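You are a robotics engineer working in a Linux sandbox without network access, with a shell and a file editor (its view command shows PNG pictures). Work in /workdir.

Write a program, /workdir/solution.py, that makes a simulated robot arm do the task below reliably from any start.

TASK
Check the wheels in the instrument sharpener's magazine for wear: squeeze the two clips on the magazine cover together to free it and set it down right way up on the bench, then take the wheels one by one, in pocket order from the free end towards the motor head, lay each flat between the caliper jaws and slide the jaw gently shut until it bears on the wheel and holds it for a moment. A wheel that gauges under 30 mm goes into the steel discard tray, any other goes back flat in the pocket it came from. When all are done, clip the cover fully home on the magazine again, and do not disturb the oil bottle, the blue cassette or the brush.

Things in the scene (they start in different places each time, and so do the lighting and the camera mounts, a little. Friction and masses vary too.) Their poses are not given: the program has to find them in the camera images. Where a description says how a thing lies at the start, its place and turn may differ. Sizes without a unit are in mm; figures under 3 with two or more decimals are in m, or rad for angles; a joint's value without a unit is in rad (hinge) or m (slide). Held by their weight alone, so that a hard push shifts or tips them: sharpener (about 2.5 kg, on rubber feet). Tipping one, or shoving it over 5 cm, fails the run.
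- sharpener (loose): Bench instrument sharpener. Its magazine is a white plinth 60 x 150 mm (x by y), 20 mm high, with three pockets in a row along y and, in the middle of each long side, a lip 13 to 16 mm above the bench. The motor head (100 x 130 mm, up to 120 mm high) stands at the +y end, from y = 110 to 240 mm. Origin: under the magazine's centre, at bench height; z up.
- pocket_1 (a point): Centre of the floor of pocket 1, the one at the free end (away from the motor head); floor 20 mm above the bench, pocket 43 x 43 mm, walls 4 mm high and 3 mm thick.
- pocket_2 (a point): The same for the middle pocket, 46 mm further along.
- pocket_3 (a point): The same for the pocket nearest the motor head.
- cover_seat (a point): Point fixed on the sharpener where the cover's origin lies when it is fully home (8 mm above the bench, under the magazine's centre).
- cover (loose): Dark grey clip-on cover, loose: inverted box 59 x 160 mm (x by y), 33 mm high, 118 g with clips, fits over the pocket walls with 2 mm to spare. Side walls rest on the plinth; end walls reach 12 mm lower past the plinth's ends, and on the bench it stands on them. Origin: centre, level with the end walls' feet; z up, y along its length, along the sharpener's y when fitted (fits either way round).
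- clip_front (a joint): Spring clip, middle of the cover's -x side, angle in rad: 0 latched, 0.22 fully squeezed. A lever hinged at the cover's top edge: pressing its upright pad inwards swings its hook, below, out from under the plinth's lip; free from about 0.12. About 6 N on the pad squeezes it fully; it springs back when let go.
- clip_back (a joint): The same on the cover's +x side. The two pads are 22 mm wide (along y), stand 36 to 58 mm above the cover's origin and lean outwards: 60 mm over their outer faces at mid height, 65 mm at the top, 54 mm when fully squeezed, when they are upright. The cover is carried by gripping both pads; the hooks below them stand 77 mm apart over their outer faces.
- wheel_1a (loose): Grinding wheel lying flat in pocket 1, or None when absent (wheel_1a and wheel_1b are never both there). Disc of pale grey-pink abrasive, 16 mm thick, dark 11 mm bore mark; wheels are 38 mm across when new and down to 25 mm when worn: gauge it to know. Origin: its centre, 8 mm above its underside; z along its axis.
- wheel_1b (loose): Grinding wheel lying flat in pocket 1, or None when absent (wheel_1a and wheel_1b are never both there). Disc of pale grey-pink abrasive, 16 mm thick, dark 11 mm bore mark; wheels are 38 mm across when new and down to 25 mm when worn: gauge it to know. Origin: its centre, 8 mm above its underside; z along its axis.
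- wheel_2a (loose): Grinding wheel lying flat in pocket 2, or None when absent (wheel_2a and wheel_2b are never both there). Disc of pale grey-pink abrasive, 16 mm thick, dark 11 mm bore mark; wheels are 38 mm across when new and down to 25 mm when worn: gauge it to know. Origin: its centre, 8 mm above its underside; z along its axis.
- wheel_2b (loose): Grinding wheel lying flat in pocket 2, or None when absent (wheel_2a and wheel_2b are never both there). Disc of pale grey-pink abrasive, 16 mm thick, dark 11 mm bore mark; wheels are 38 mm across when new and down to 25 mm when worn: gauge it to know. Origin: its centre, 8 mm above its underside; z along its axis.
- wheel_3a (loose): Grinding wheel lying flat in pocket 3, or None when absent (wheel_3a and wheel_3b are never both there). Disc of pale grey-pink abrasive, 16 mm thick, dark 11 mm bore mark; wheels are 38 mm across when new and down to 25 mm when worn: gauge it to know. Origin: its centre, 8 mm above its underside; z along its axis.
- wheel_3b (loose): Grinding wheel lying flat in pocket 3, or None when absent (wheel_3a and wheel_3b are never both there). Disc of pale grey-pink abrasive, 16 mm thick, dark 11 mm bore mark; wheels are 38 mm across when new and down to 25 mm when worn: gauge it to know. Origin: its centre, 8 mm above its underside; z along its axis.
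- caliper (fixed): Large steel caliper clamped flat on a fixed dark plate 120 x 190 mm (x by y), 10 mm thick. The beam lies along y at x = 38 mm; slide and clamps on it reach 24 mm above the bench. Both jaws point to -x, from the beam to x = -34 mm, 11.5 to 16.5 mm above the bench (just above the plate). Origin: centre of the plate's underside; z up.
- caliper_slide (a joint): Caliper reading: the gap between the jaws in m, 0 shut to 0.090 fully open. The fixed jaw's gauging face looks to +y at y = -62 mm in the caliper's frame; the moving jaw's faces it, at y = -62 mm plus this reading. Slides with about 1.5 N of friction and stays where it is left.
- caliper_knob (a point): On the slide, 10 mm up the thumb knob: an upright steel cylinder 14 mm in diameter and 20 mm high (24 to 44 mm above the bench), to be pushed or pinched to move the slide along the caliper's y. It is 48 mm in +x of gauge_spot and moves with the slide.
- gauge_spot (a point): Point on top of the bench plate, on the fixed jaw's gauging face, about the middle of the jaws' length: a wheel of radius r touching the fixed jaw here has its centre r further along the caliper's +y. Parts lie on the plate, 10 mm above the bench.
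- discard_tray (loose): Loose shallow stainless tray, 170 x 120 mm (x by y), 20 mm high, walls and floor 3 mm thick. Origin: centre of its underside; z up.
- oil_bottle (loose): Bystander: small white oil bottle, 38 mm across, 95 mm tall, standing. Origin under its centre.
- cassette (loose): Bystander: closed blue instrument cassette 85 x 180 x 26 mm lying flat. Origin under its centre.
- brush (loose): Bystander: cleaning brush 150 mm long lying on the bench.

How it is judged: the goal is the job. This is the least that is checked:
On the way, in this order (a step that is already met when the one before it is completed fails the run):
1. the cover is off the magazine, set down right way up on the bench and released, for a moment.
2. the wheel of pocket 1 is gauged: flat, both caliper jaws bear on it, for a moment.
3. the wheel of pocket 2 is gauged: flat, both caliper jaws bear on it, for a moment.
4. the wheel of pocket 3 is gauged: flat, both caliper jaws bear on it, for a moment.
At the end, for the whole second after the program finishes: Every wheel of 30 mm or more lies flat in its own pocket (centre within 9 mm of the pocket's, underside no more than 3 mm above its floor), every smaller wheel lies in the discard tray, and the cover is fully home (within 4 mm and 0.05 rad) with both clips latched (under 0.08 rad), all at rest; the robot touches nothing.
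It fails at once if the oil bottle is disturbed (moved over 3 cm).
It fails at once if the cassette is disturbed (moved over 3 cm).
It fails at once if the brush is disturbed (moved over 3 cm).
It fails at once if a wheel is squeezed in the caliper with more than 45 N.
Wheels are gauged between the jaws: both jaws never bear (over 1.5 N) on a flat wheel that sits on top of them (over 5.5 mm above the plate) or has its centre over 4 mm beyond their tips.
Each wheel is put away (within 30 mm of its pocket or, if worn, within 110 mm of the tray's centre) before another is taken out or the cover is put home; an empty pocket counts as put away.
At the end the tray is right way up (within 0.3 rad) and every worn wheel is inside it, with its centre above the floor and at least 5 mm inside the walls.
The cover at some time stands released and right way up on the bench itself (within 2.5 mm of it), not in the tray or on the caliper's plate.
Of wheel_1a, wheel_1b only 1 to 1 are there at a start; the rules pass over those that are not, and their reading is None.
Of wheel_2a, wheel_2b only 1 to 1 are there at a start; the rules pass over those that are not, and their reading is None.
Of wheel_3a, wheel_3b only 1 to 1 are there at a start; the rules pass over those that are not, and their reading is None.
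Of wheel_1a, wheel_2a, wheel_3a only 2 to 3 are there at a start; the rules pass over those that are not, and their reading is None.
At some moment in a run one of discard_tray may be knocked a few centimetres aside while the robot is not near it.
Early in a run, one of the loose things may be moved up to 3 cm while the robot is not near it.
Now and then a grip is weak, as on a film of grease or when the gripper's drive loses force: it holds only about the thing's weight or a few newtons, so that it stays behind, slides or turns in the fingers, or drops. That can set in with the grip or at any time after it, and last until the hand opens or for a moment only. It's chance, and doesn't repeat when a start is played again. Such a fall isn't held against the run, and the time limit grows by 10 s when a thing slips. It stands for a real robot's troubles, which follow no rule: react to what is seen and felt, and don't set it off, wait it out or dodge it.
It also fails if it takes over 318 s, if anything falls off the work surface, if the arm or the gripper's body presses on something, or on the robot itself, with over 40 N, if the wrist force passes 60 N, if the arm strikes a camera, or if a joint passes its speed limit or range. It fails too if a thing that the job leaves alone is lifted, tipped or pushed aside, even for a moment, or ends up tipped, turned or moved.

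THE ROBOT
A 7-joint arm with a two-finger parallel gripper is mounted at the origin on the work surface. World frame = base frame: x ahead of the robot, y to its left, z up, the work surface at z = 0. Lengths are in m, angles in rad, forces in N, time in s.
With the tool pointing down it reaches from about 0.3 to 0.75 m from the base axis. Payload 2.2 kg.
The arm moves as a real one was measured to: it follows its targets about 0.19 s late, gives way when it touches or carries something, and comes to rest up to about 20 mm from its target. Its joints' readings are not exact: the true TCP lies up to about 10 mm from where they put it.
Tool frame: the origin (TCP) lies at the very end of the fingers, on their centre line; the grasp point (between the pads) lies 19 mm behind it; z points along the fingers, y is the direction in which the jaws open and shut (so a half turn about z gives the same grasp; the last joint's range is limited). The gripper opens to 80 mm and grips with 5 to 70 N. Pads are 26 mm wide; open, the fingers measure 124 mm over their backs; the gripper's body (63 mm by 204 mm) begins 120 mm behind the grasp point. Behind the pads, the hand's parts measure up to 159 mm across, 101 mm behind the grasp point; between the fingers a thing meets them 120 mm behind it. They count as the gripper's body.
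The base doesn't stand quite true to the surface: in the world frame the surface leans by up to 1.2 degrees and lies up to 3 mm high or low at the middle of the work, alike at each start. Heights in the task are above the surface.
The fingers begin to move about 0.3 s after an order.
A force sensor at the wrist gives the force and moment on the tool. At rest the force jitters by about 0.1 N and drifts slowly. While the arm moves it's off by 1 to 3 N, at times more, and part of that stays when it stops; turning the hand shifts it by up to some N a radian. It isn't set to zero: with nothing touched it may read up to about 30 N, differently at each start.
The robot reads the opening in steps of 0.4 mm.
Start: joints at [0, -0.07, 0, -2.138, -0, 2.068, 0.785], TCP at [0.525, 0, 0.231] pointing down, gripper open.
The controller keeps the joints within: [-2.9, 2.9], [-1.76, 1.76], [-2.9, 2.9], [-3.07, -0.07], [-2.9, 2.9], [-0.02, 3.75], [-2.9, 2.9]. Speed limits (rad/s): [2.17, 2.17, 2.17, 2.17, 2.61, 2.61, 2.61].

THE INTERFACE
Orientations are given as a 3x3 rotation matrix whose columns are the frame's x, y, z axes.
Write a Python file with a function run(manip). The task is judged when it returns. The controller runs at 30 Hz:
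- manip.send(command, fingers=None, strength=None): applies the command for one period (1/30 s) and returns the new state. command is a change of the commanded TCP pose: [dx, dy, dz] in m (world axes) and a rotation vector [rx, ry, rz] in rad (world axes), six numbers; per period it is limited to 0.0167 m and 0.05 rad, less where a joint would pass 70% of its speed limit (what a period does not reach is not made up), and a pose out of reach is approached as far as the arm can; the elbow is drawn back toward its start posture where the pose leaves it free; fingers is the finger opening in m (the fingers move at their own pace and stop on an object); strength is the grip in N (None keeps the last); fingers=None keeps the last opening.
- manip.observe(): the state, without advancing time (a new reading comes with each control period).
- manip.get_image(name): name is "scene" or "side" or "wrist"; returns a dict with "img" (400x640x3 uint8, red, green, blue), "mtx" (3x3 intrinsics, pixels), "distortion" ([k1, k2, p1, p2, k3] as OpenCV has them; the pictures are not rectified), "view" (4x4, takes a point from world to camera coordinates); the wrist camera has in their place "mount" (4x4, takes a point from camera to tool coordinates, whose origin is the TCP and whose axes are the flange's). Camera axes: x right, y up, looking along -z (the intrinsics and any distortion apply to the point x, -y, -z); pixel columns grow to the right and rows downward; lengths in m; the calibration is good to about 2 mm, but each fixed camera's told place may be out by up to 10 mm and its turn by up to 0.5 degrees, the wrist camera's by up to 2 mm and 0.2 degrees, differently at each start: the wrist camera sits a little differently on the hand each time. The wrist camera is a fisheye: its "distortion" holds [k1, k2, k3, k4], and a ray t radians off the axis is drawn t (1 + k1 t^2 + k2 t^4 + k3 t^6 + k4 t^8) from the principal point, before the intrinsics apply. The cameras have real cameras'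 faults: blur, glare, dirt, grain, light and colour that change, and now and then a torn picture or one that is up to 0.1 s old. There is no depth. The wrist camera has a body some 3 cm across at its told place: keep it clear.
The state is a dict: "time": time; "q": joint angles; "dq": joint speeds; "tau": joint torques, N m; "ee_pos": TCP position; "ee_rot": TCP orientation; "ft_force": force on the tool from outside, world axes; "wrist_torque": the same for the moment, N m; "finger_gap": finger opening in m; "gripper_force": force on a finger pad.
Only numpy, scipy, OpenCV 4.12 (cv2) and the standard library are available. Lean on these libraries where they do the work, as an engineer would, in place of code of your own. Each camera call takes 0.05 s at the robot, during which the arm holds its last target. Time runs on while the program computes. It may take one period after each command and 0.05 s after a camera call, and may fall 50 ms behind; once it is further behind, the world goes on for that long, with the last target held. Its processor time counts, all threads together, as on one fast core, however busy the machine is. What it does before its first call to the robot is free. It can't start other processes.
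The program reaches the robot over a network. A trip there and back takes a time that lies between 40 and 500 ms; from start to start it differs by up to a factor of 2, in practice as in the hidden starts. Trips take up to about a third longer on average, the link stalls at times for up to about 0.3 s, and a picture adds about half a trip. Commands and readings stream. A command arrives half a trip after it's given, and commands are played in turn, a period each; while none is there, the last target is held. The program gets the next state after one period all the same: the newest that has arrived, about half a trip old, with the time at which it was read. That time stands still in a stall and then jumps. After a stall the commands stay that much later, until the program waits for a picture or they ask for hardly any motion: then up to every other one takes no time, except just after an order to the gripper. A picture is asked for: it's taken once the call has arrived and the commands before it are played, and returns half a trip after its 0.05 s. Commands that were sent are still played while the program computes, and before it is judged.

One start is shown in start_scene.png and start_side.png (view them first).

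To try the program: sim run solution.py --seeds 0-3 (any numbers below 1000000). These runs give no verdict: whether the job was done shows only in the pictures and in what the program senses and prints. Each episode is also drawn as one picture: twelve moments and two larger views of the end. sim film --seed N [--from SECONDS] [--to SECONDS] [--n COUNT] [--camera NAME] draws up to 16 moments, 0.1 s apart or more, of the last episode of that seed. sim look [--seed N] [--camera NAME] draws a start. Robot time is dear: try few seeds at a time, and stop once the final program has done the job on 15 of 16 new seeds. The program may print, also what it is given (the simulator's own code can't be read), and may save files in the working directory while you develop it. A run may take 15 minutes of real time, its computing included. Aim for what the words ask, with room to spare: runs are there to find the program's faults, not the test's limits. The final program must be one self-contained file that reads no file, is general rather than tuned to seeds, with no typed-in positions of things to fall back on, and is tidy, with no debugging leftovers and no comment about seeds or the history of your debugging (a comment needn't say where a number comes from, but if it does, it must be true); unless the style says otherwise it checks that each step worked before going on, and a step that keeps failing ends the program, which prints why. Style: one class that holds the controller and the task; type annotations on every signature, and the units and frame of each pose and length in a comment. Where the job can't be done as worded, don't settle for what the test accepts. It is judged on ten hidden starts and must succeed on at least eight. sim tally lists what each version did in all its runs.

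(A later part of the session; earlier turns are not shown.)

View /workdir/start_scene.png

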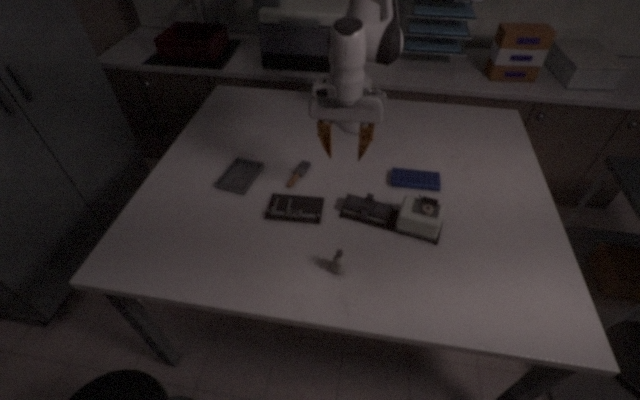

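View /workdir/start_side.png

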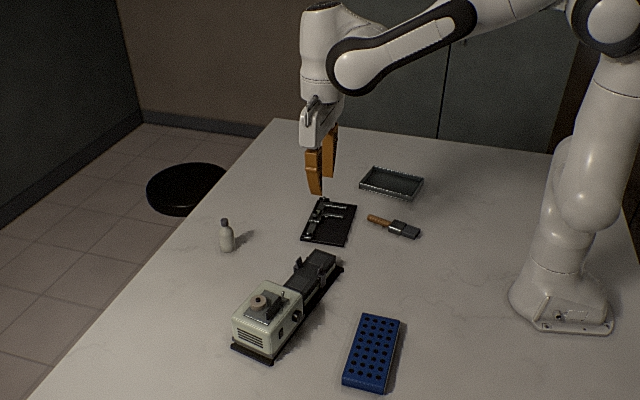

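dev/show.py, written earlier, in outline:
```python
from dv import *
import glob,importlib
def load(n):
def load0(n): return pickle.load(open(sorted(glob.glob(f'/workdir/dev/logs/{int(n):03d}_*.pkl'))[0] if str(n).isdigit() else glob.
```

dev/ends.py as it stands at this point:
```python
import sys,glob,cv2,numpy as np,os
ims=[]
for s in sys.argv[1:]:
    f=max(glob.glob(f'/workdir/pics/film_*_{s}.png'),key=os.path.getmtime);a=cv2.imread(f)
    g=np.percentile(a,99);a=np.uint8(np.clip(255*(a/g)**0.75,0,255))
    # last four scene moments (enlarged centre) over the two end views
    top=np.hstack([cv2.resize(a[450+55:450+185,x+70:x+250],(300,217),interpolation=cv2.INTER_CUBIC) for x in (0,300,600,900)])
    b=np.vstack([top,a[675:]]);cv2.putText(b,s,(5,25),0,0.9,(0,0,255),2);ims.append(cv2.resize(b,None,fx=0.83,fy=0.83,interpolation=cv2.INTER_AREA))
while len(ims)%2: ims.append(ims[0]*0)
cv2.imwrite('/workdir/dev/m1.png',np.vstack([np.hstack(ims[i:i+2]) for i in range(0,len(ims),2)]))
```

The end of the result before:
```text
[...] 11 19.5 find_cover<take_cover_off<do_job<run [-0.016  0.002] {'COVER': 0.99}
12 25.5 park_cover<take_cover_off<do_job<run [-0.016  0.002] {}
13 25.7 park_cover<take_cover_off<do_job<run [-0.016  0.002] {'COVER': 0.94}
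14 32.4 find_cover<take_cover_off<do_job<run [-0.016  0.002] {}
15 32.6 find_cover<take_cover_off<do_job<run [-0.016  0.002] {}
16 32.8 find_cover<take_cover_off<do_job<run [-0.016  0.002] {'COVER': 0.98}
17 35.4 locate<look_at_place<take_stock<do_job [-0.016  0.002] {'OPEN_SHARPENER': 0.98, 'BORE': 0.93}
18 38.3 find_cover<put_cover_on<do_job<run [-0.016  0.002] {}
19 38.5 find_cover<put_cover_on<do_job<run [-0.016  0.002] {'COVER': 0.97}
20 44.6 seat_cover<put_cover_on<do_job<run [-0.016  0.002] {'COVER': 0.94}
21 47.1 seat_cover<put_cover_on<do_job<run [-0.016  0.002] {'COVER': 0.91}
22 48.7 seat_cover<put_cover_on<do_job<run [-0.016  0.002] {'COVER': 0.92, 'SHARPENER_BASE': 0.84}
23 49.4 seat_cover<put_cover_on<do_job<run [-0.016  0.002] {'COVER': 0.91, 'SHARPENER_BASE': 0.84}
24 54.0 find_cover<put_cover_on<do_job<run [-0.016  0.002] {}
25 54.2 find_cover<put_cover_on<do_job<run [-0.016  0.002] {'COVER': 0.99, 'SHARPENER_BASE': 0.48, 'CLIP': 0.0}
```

```bash
cd /workdir/dev; python3 - <<'E'
from show import *
L=load0(25)
for st,ref,cmd,b,f in L['steps'][::8]:
    if st['time']>78: print(round(st['time'],1),np.round(st['ee_pos'],3),'r',round(np.hypot(*st['ee_pos'][:2]),3),'ref',np.round(ref,3),'q4',round(st['q'][3],2),np.round(st['ft_force'],1))
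L=load0(26)
for i in (9,11,17,22,23,25):
  for nm in ('CLOSED_SHARPENER','OPEN_SHARPENER','COVER','SHARPENER_BASE'):
    c=[x for x in L['fits'] if x[0]==i and x[1]==nm]
    if c: x=max(c,key=lambda x:x[6]+.2*x[4]);print(i,nm,np.round(x[3]*1e3,1),round(x[4],2))
E
python3 show.py 26 "(11,17,22,23,25)" 1.2
```

View /workdir/dev/m1.png

```text
78.3 [ 0.567 -0.252  0.112] r 0.621 ref [ 0.563 -0.278  0.114 -0.016  0.018 -1.722] q4 -1.91 [-35.1  -3.3   5.2]
78.9 [ 0.548 -0.346  0.124] r 0.649 ref [ 0.547 -0.399  0.126 -0.012  0.021 -1.722] q4 -1.78 [-35.1  -3.7   5.4]
79.4 [ 0.542 -0.421  0.127] r 0.686 ref [ 0.544 -0.42   0.128 -0.012  0.021 -1.722] q4 -1.59 [-34.9  -4.    5.5]
80.0 [ 0.544 -0.423  0.126] r 0.689 ref [ 0.551 -0.452  0.107 -0.038 -0.006 -1.722] q4 -1.58 [-35.   -2.9   6.4]
80.6 [ 0.557 -0.508  0.069] r 0.754 ref [ 0.573 -0.548  0.042 -0.115 -0.086 -1.722] q4 -1.43 [-34.4  -3.    5.4]
81.1 [ 0.57  -0.558  0.032] r 0.798 ref [ 0.575 -0.558  0.035 -0.123 -0.095 -1.722] q4 -1.26 [-34.3  -4.    4.9]
81.7 [ 0.574 -0.558  0.035] r 0.801 ref [ 0.575 -0.558  0.033 -0.123 -0.095 -1.722] q4 -1.25 [-35.3  -4.1   5.2]
82.2 [ 0.574 -0.556  0.028] r 0.799 ref [ 0.575 -0.558  0.023 -0.123 -0.095 -1.722] q4 -1.25 [-35.   -3.6   5.8]
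82.7 [ 0.574 -0.557  0.018] r 0.8 ref [ 0.575 -0.558  0.014 -0.123 -0.095 -1.722] q4 -1.24 [-34.6  -4.4   5.5]
83.2 [ 0.574 -0.557  0.009] r 0.8 ref [ 0.575 -0.558  0.004 -0.123 -0.095 -1.722] q4 -1.24 [-35.6  -3.8   8.5]
83.8 [ 0.576 -0.559  0.009] r 0.802 ref [ 0.575 -0.558  0.009 -0.124 -0.094 -1.724] q4 -1.24 [-35.4  -3.9   7. ]
84.3 [ 0.576 -0.558  0.009] r 0.802 ref [ 0.576 -0.559  0.01  -0.125 -0.096 -1.724] q4 -1.24 [-35.2  -3.7   5.4]
84.8 [ 0.577 -0.559  0.032] r 0.803 ref [ 0.576 -0.559  0.081 -0.125 -0.096 -1.724] q4 -1.24 [-35.   -3.6   4.9]
85.4 [ 0.576 -0.558  0.115] r 0.802 ref [ 0.575 -0.555  0.116 -0.121 -0.091 -1.724] q4 -1.21 [-35.2  -3.8   6.9]
85.9 [ 0.575 -0.53   0.114] r 0.782 ref [ 0.565 -0.491  0.123 -0.041 -0.009 -1.723] q4 -1.23 [-35.4  -5.2   5.7]
86.5 [ 0.568 -0.47   0.126] r 0.737 ref [ 0.561 -0.467  0.126 -0.011  0.022 -1.722] q4 -1.31 [-34.9  -3.2   5.7]
87.0 [ 0.564 -0.468  0.124] r 0.733 ref [ 0.561 -0.467  0.126 -0.011  0.022 -1.722] q4 -1.32 [-35.2  -3.7   5.6]
9 CLOSED_SHARPENER [597.4 104.7   0.3  -0.4  -2.1  64.8   0. ] 0.98
11 COVER [597.5 104.8   8.4   1.   -2.6  64.2   0. ] 0.99
17 OPEN_SHARPENER [597.7 106.    0.7  -0.7  -0.7  66.7   0. ] 0.98
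22 COVER [597.6 106.5  28.3   1.7   7.3  67.2   0. ] 0.92
22 SHARPENER_BASE [598.9 106.1   0.5  -0.   -0.   67.5   0. ] 0.84
23 COVER [598.4 106.2  27.6   2.1   4.   66.4   0. ] 0.91
23 SHARPENER_BASE [598.7 106.1   0.4  -0.   -0.   68.2   0. ] 0.84
25 COVER [599.4 104.2   8.5  -2.2   1.   64.5   0. ] 0.99
25 SHARPENER_BASE [598.7 104.9   0.3  -0.   -0.   65.5   0. ] 0.48
```

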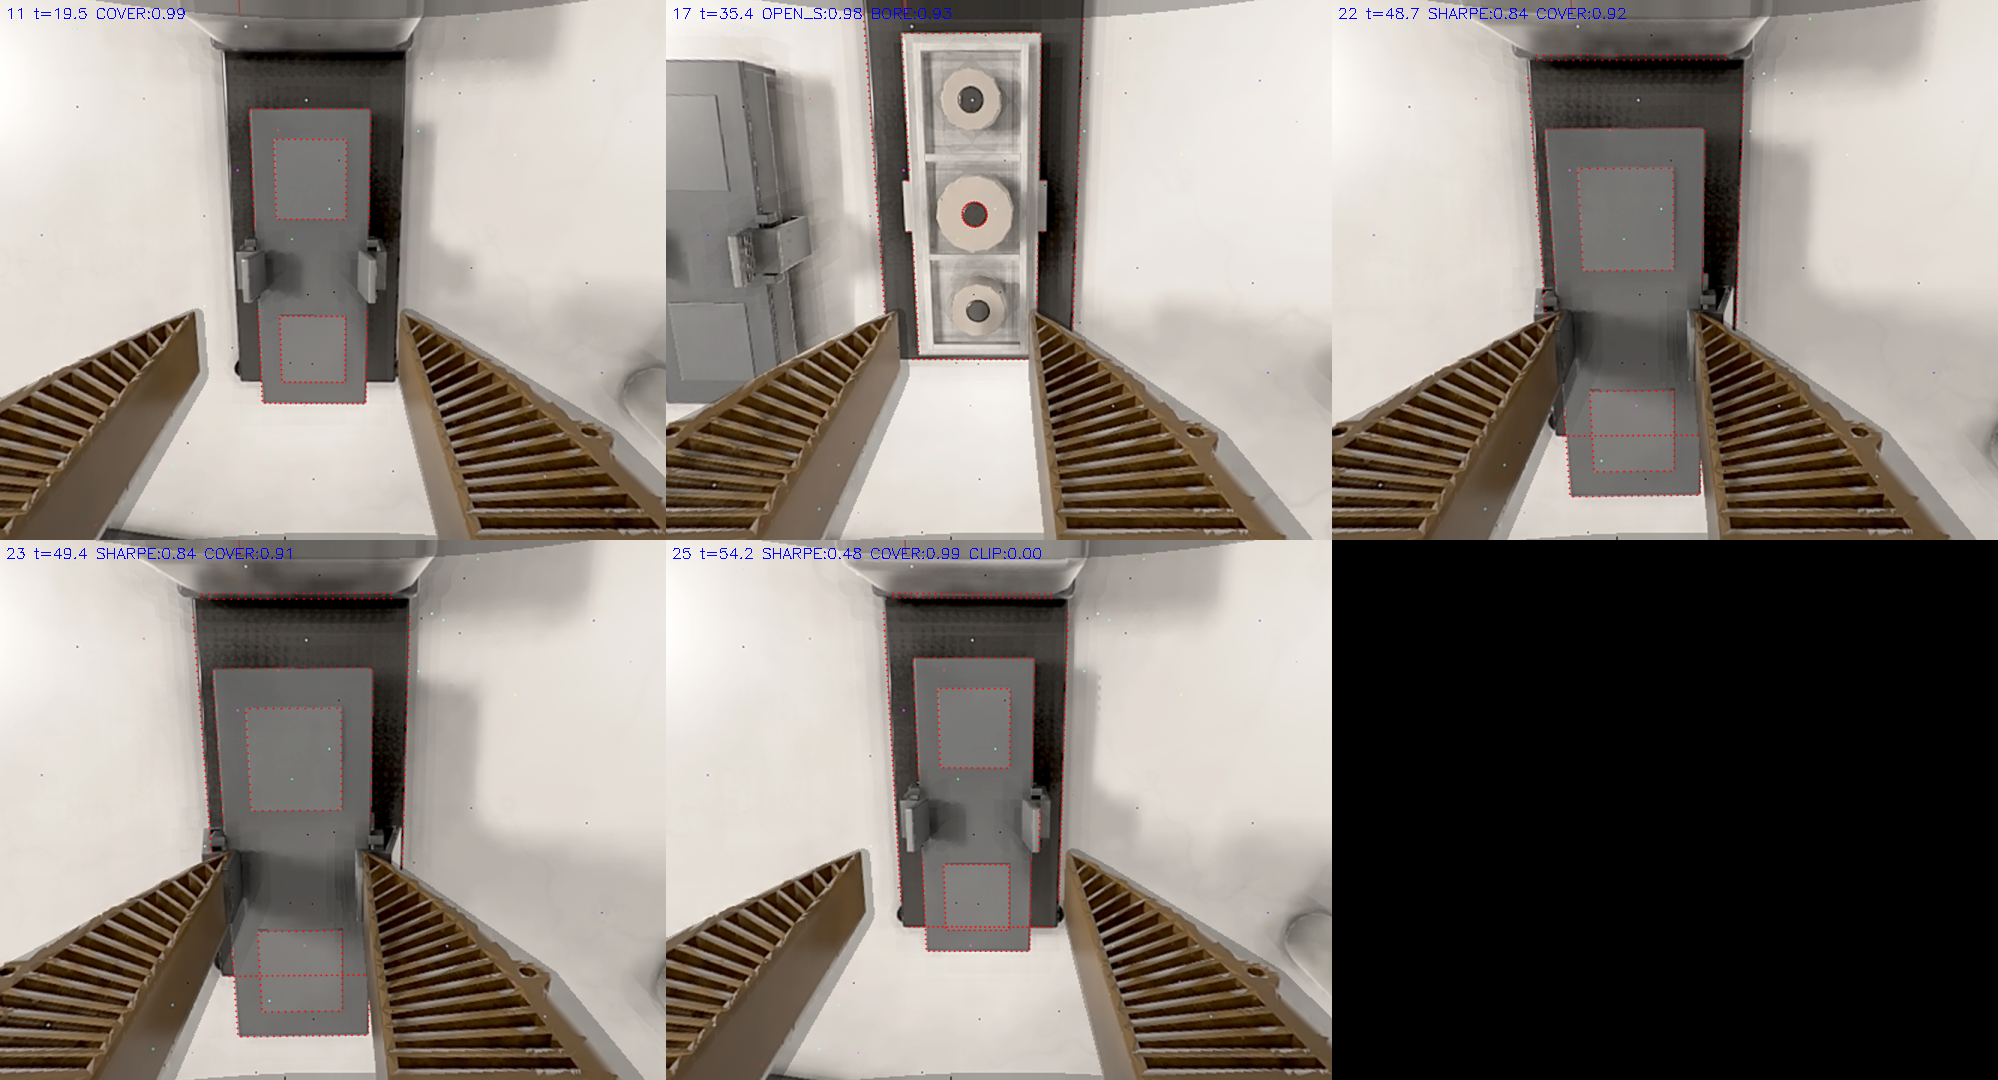

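```bash
cd /workdir; python3 -m pyflakes solution.py; awk 'length>100' solution.py; diff dev/sol_v18.py solution.py; md5sum solution.py; sim run solution.py --seeds 400-403 | grep -v ' at \[.*turned' | tee dev/val400.txt; python3 dev/ends.py 400 401 402 403; sim tally | tail -1
```

View /workdir/dev/m1.png

```text
126c126,127
< CLIP = drawing([frame(28.8, 31.8, -11, 11, 58, 1, 0, (-1, 0))])  # top of the pad on the +x side
---
> # The top outer edge of the pad on the +x side, doubled to give a fit enough samples.
> CLIP = drawing(2 * [line([(32.1, -11), (32.1, 11)], 58, 1, 0, (-1, 0))])
565c566,567
< REACH = (0.28, 0.80)  # m from the base axis
---
> REACH = (0.28, 0.85)  # m from the base axis
> UPRIGHT_REACH = 0.75  # m from the base axis; further out the hand has to lean
756c758
<     def move(self, position: Array, yaw: float | None = None, lean: Sequence[float] = (0, 0),
---
>     def move(self, position: Array, yaw: float | None = None, lean: Array | None = None,
758,759c760,765
<         """Move the TCP straight to a position (m, world), at up to `speed` m/s."""
<         if not REACH[0] < np.hypot(*position[:2]) < REACH[1]:
---
>         """Move the TCP straight to a position (m, world), at up to `speed` m/s.
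> 
>         Without a `lean` (rad, about world x and y) the hand ends as upright as its reach allows.
>         """
>         radius = np.hypot(*position[:2])
>         if not REACH[0] < radius < REACH[1]:
760a767,769
>         if lean is None:
>             outwards = max(0, radius - UPRIGHT_REACH) / (FLANGE_LENGTH + TOOL_LENGTH)
>             lean = base_axes(position) @ (0, -outwards)
1084c1093,1095
<         pressed_mm = [refine(view, CLIP, cover + [0, 0, 0, 0, 0, turn, 1.5 * MM],
---
>         # A glint along a pad would pass for its edge, so thin bright lines are taken out.
>         matt = view._replace(tone=cv2.morphologyEx(view.tone, cv2.MORPH_OPEN, np.ones((5, 5))))
>         pressed_mm = [refine(matt, CLIP, cover + [0, 0, 0, 0, 0, turn, 1.5 * MM],
1109c1120
<         for _ in range(TRIES + 1):
---
>         for attempt in range(TRIES + 1):
1112c1123
<             if self.grip_cover():
---
>             if attempt < TRIES and self.grip_cover():
1221a1233,1240
>     def tray_places(self) -> list[Place]:
>         """The places in the tray: free ones first, and of those the nearest to the arm's base."""
>         def cost(place: Place) -> float:
>             position = self.position_of(place)
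>             return np.hypot(*position[:2]) + 10 * max(0, 0.04 - self.nearest_other(position))
> 
>         return sorted(TRAY_PLACES, key=cost)
> 
1226,1227c1245,1246
<             self.travel(self.poses["tray"][:3] + (TRAVEL_HEIGHT + 0.01) * UP - 0.05 * heading(yaw),
<                         yaw)
---
>             over = self.poses["tray"][:3] + (TRAVEL_HEIGHT + 0.01) * UP - 0.05 * heading(yaw)
>             self.travel(within_reach(over), yaw)
1491,1494c1510
<         places = [pocket]
<         if diameter < WORN_BELOW:
<             places = sorted(TRAY_PLACES, reverse=True,
<                             key=lambda place: self.nearest_other(self.position_of(place)))
---
>         places = self.tray_places() if diameter < WORN_BELOW else [pocket]
ea4d3e7d9b2e66a918af45aab723fee4  solution.py
seed 400: ran (215.18 s, 4.31 s of it while the program computed)
  peaks (forces smoothed over 0.04 s; joint_speed as a share of its limit): {'wrist_N': 8.36, 'joint_speed': 0.59}
  printed:
     38.9 s  the cover stands on the bench
     64.8 s  the jaw is pushed on the wheel with 7.2 N at 36.4 mm
     83.5 s  wheel 1 gauged 36.4 mm and is put away in the sharpener, at [  0.3 -46.3] mm in its frame
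    107.0 s  the jaw is pushed on the wheel with 7.1 N at 34.4 mm
    126.2 s  wheel 2 gauged 34.4 mm and is put away in the sharpener, at [ 1.  -0.2] mm in its frame
    149.4 s  the jaw is pushed on the wheel with 7.1 N at 38.5 mm
    157.3 s  the wheel slipped out of the fingers
    164.5 s  found the wheel flat at [ 0.588 -0.229  0.016] m
    169.7 s  the wheel slipped out of the fingers
    176.3 s  found the wheel flat at [ 0.587 -0.229  0.016] m
    192.4 s  wheel 3 gauged 38.5 mm and is put away in the sharpener, at [-0.2 43.5] mm in its frame
    213.8 s  the cover is [ 0.6 -0.6 -0.2] mm from home, its clips are pressed in by [ 0.3 -0.1] mm
    213.8 s  done
seed 401: ran (150.56 s, 3.58 s of it while the program computed)
  peaks (forces smoothed over 0.04 s; joint_speed as a share of its limit): {'wrist_N': 8.57, 'joint_speed': 0.6}
  printed:
     39.9 s  the cover stands on the bench
     43.2 s  pocket 1 is empty
     67.0 s  the jaw is pushed on the wheel with 7.9 N at 34.4 mm
     86.5 s  wheel 2 gauged 34.4 mm and is put away in the sharpener, at [0.2 0.1] mm in its frame
    110.2 s  the jaw is pushed on the wheel with 7.7 N at 38.3 mm
    129.2 s  wheel 3 gauged 38.3 mm and is put away in the sharpener, at [ 0.3 45.9] mm in its frame
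    149.2 s  the cover is [ 0.8 -1.1 -0.3] mm from home, its clips are pressed in by [ 0.2 -0. ] mm
    149.2 s  done
seed 402: ran (207.69 s, 4.34 s of it while the program computed)
  peaks (forces smoothed over 0.04 s; joint_speed as a share of its limit): {'wrist_N': 8.43, 'joint_speed': 0.57}
  printed:
     32.7 s  the cover stands on the bench
     58.7 s  the jaw is pushed on the wheel with 7.8 N at 36.3 mm
     75.7 s  the wheel did not come all the way down
     82.5 s  found the wheel flat at [0.612 0.027 0.027] m
     95.6 s  wheel 1 gauged 36.3 mm and is put away in the sharpener, at [  0.2 -45.6] mm in its frame
    121.1 s  the jaw is pushed on the wheel with 7.7 N at 34.4 mm
    141.3 s  wheel 2 gauged 34.4 mm and is put away in the sharpener, at [ 0.5 -0.2] mm in its frame
    166.2 s  the jaw is pushed on the wheel with 7.9 N at 38.5 mm
    186.5 s  wheel 3 gauged 38.5 mm and is put away in the sharpener, at [ 0.2 45.8] mm in its frame
    206.3 s  the cover is [-0.9 -0.4  0.2] mm from home, its clips are pressed in by [ 0.1 -0.3] mm
    206.3 s  done
seed 403: ran (206.67 s, 4.53 s of it while the program computed)
  peaks (forces smoothed over 0.04 s; joint_speed as a share of its limit): {'wrist_N': 8.99, 'joint_speed': 0.55}
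  printed:
     39.9 s  the cover stands on the bench
     66.0 s  the jaw is pushed on the wheel with 7.1 N at 36.3 mm
     85.8 s  wheel 1 gauged 36.3 mm and is put away in the sharpener, at [  0.9 -46.2] mm in its frame
    109.7 s  the jaw is pushed on the wheel with 7.4 N at 34.3 mm
    129.2 s  wheel 2 gauged 34.3 mm and is put away in the sharpener, at [ 0.7 -0.3] mm in its frame
    153.0 s  the jaw is pushed on the wheel with 7.4 N at 38.4 mm
    184.5 s  wheel 3 gauged 38.4 mm and is put away in the sharpener, at [-0.1 48.5] mm in its frame
    205.3 s  the cover is [ 0.5 -0.2 -0.3] mm from home, its clips are pressed in by [ 0.4 -0.2] mm
    205.3 s  done
seed 400 drawn, picture: /workdir/pics/film_57_400.png
seed 401 drawn, picture: /workdir/pics/film_57_401.png
seed 402 drawn, picture: /workdir/pics/film_57_402.png
seed 403 drawn, picture: /workdir/pics/film_57_403.png
4 run
version 25, solution.py as it stands: 4 runs, on seeds 400-403; peak wrist force 9 N, highest fall 4 mm, largest shift of a thing to be left alone 0 mm
```

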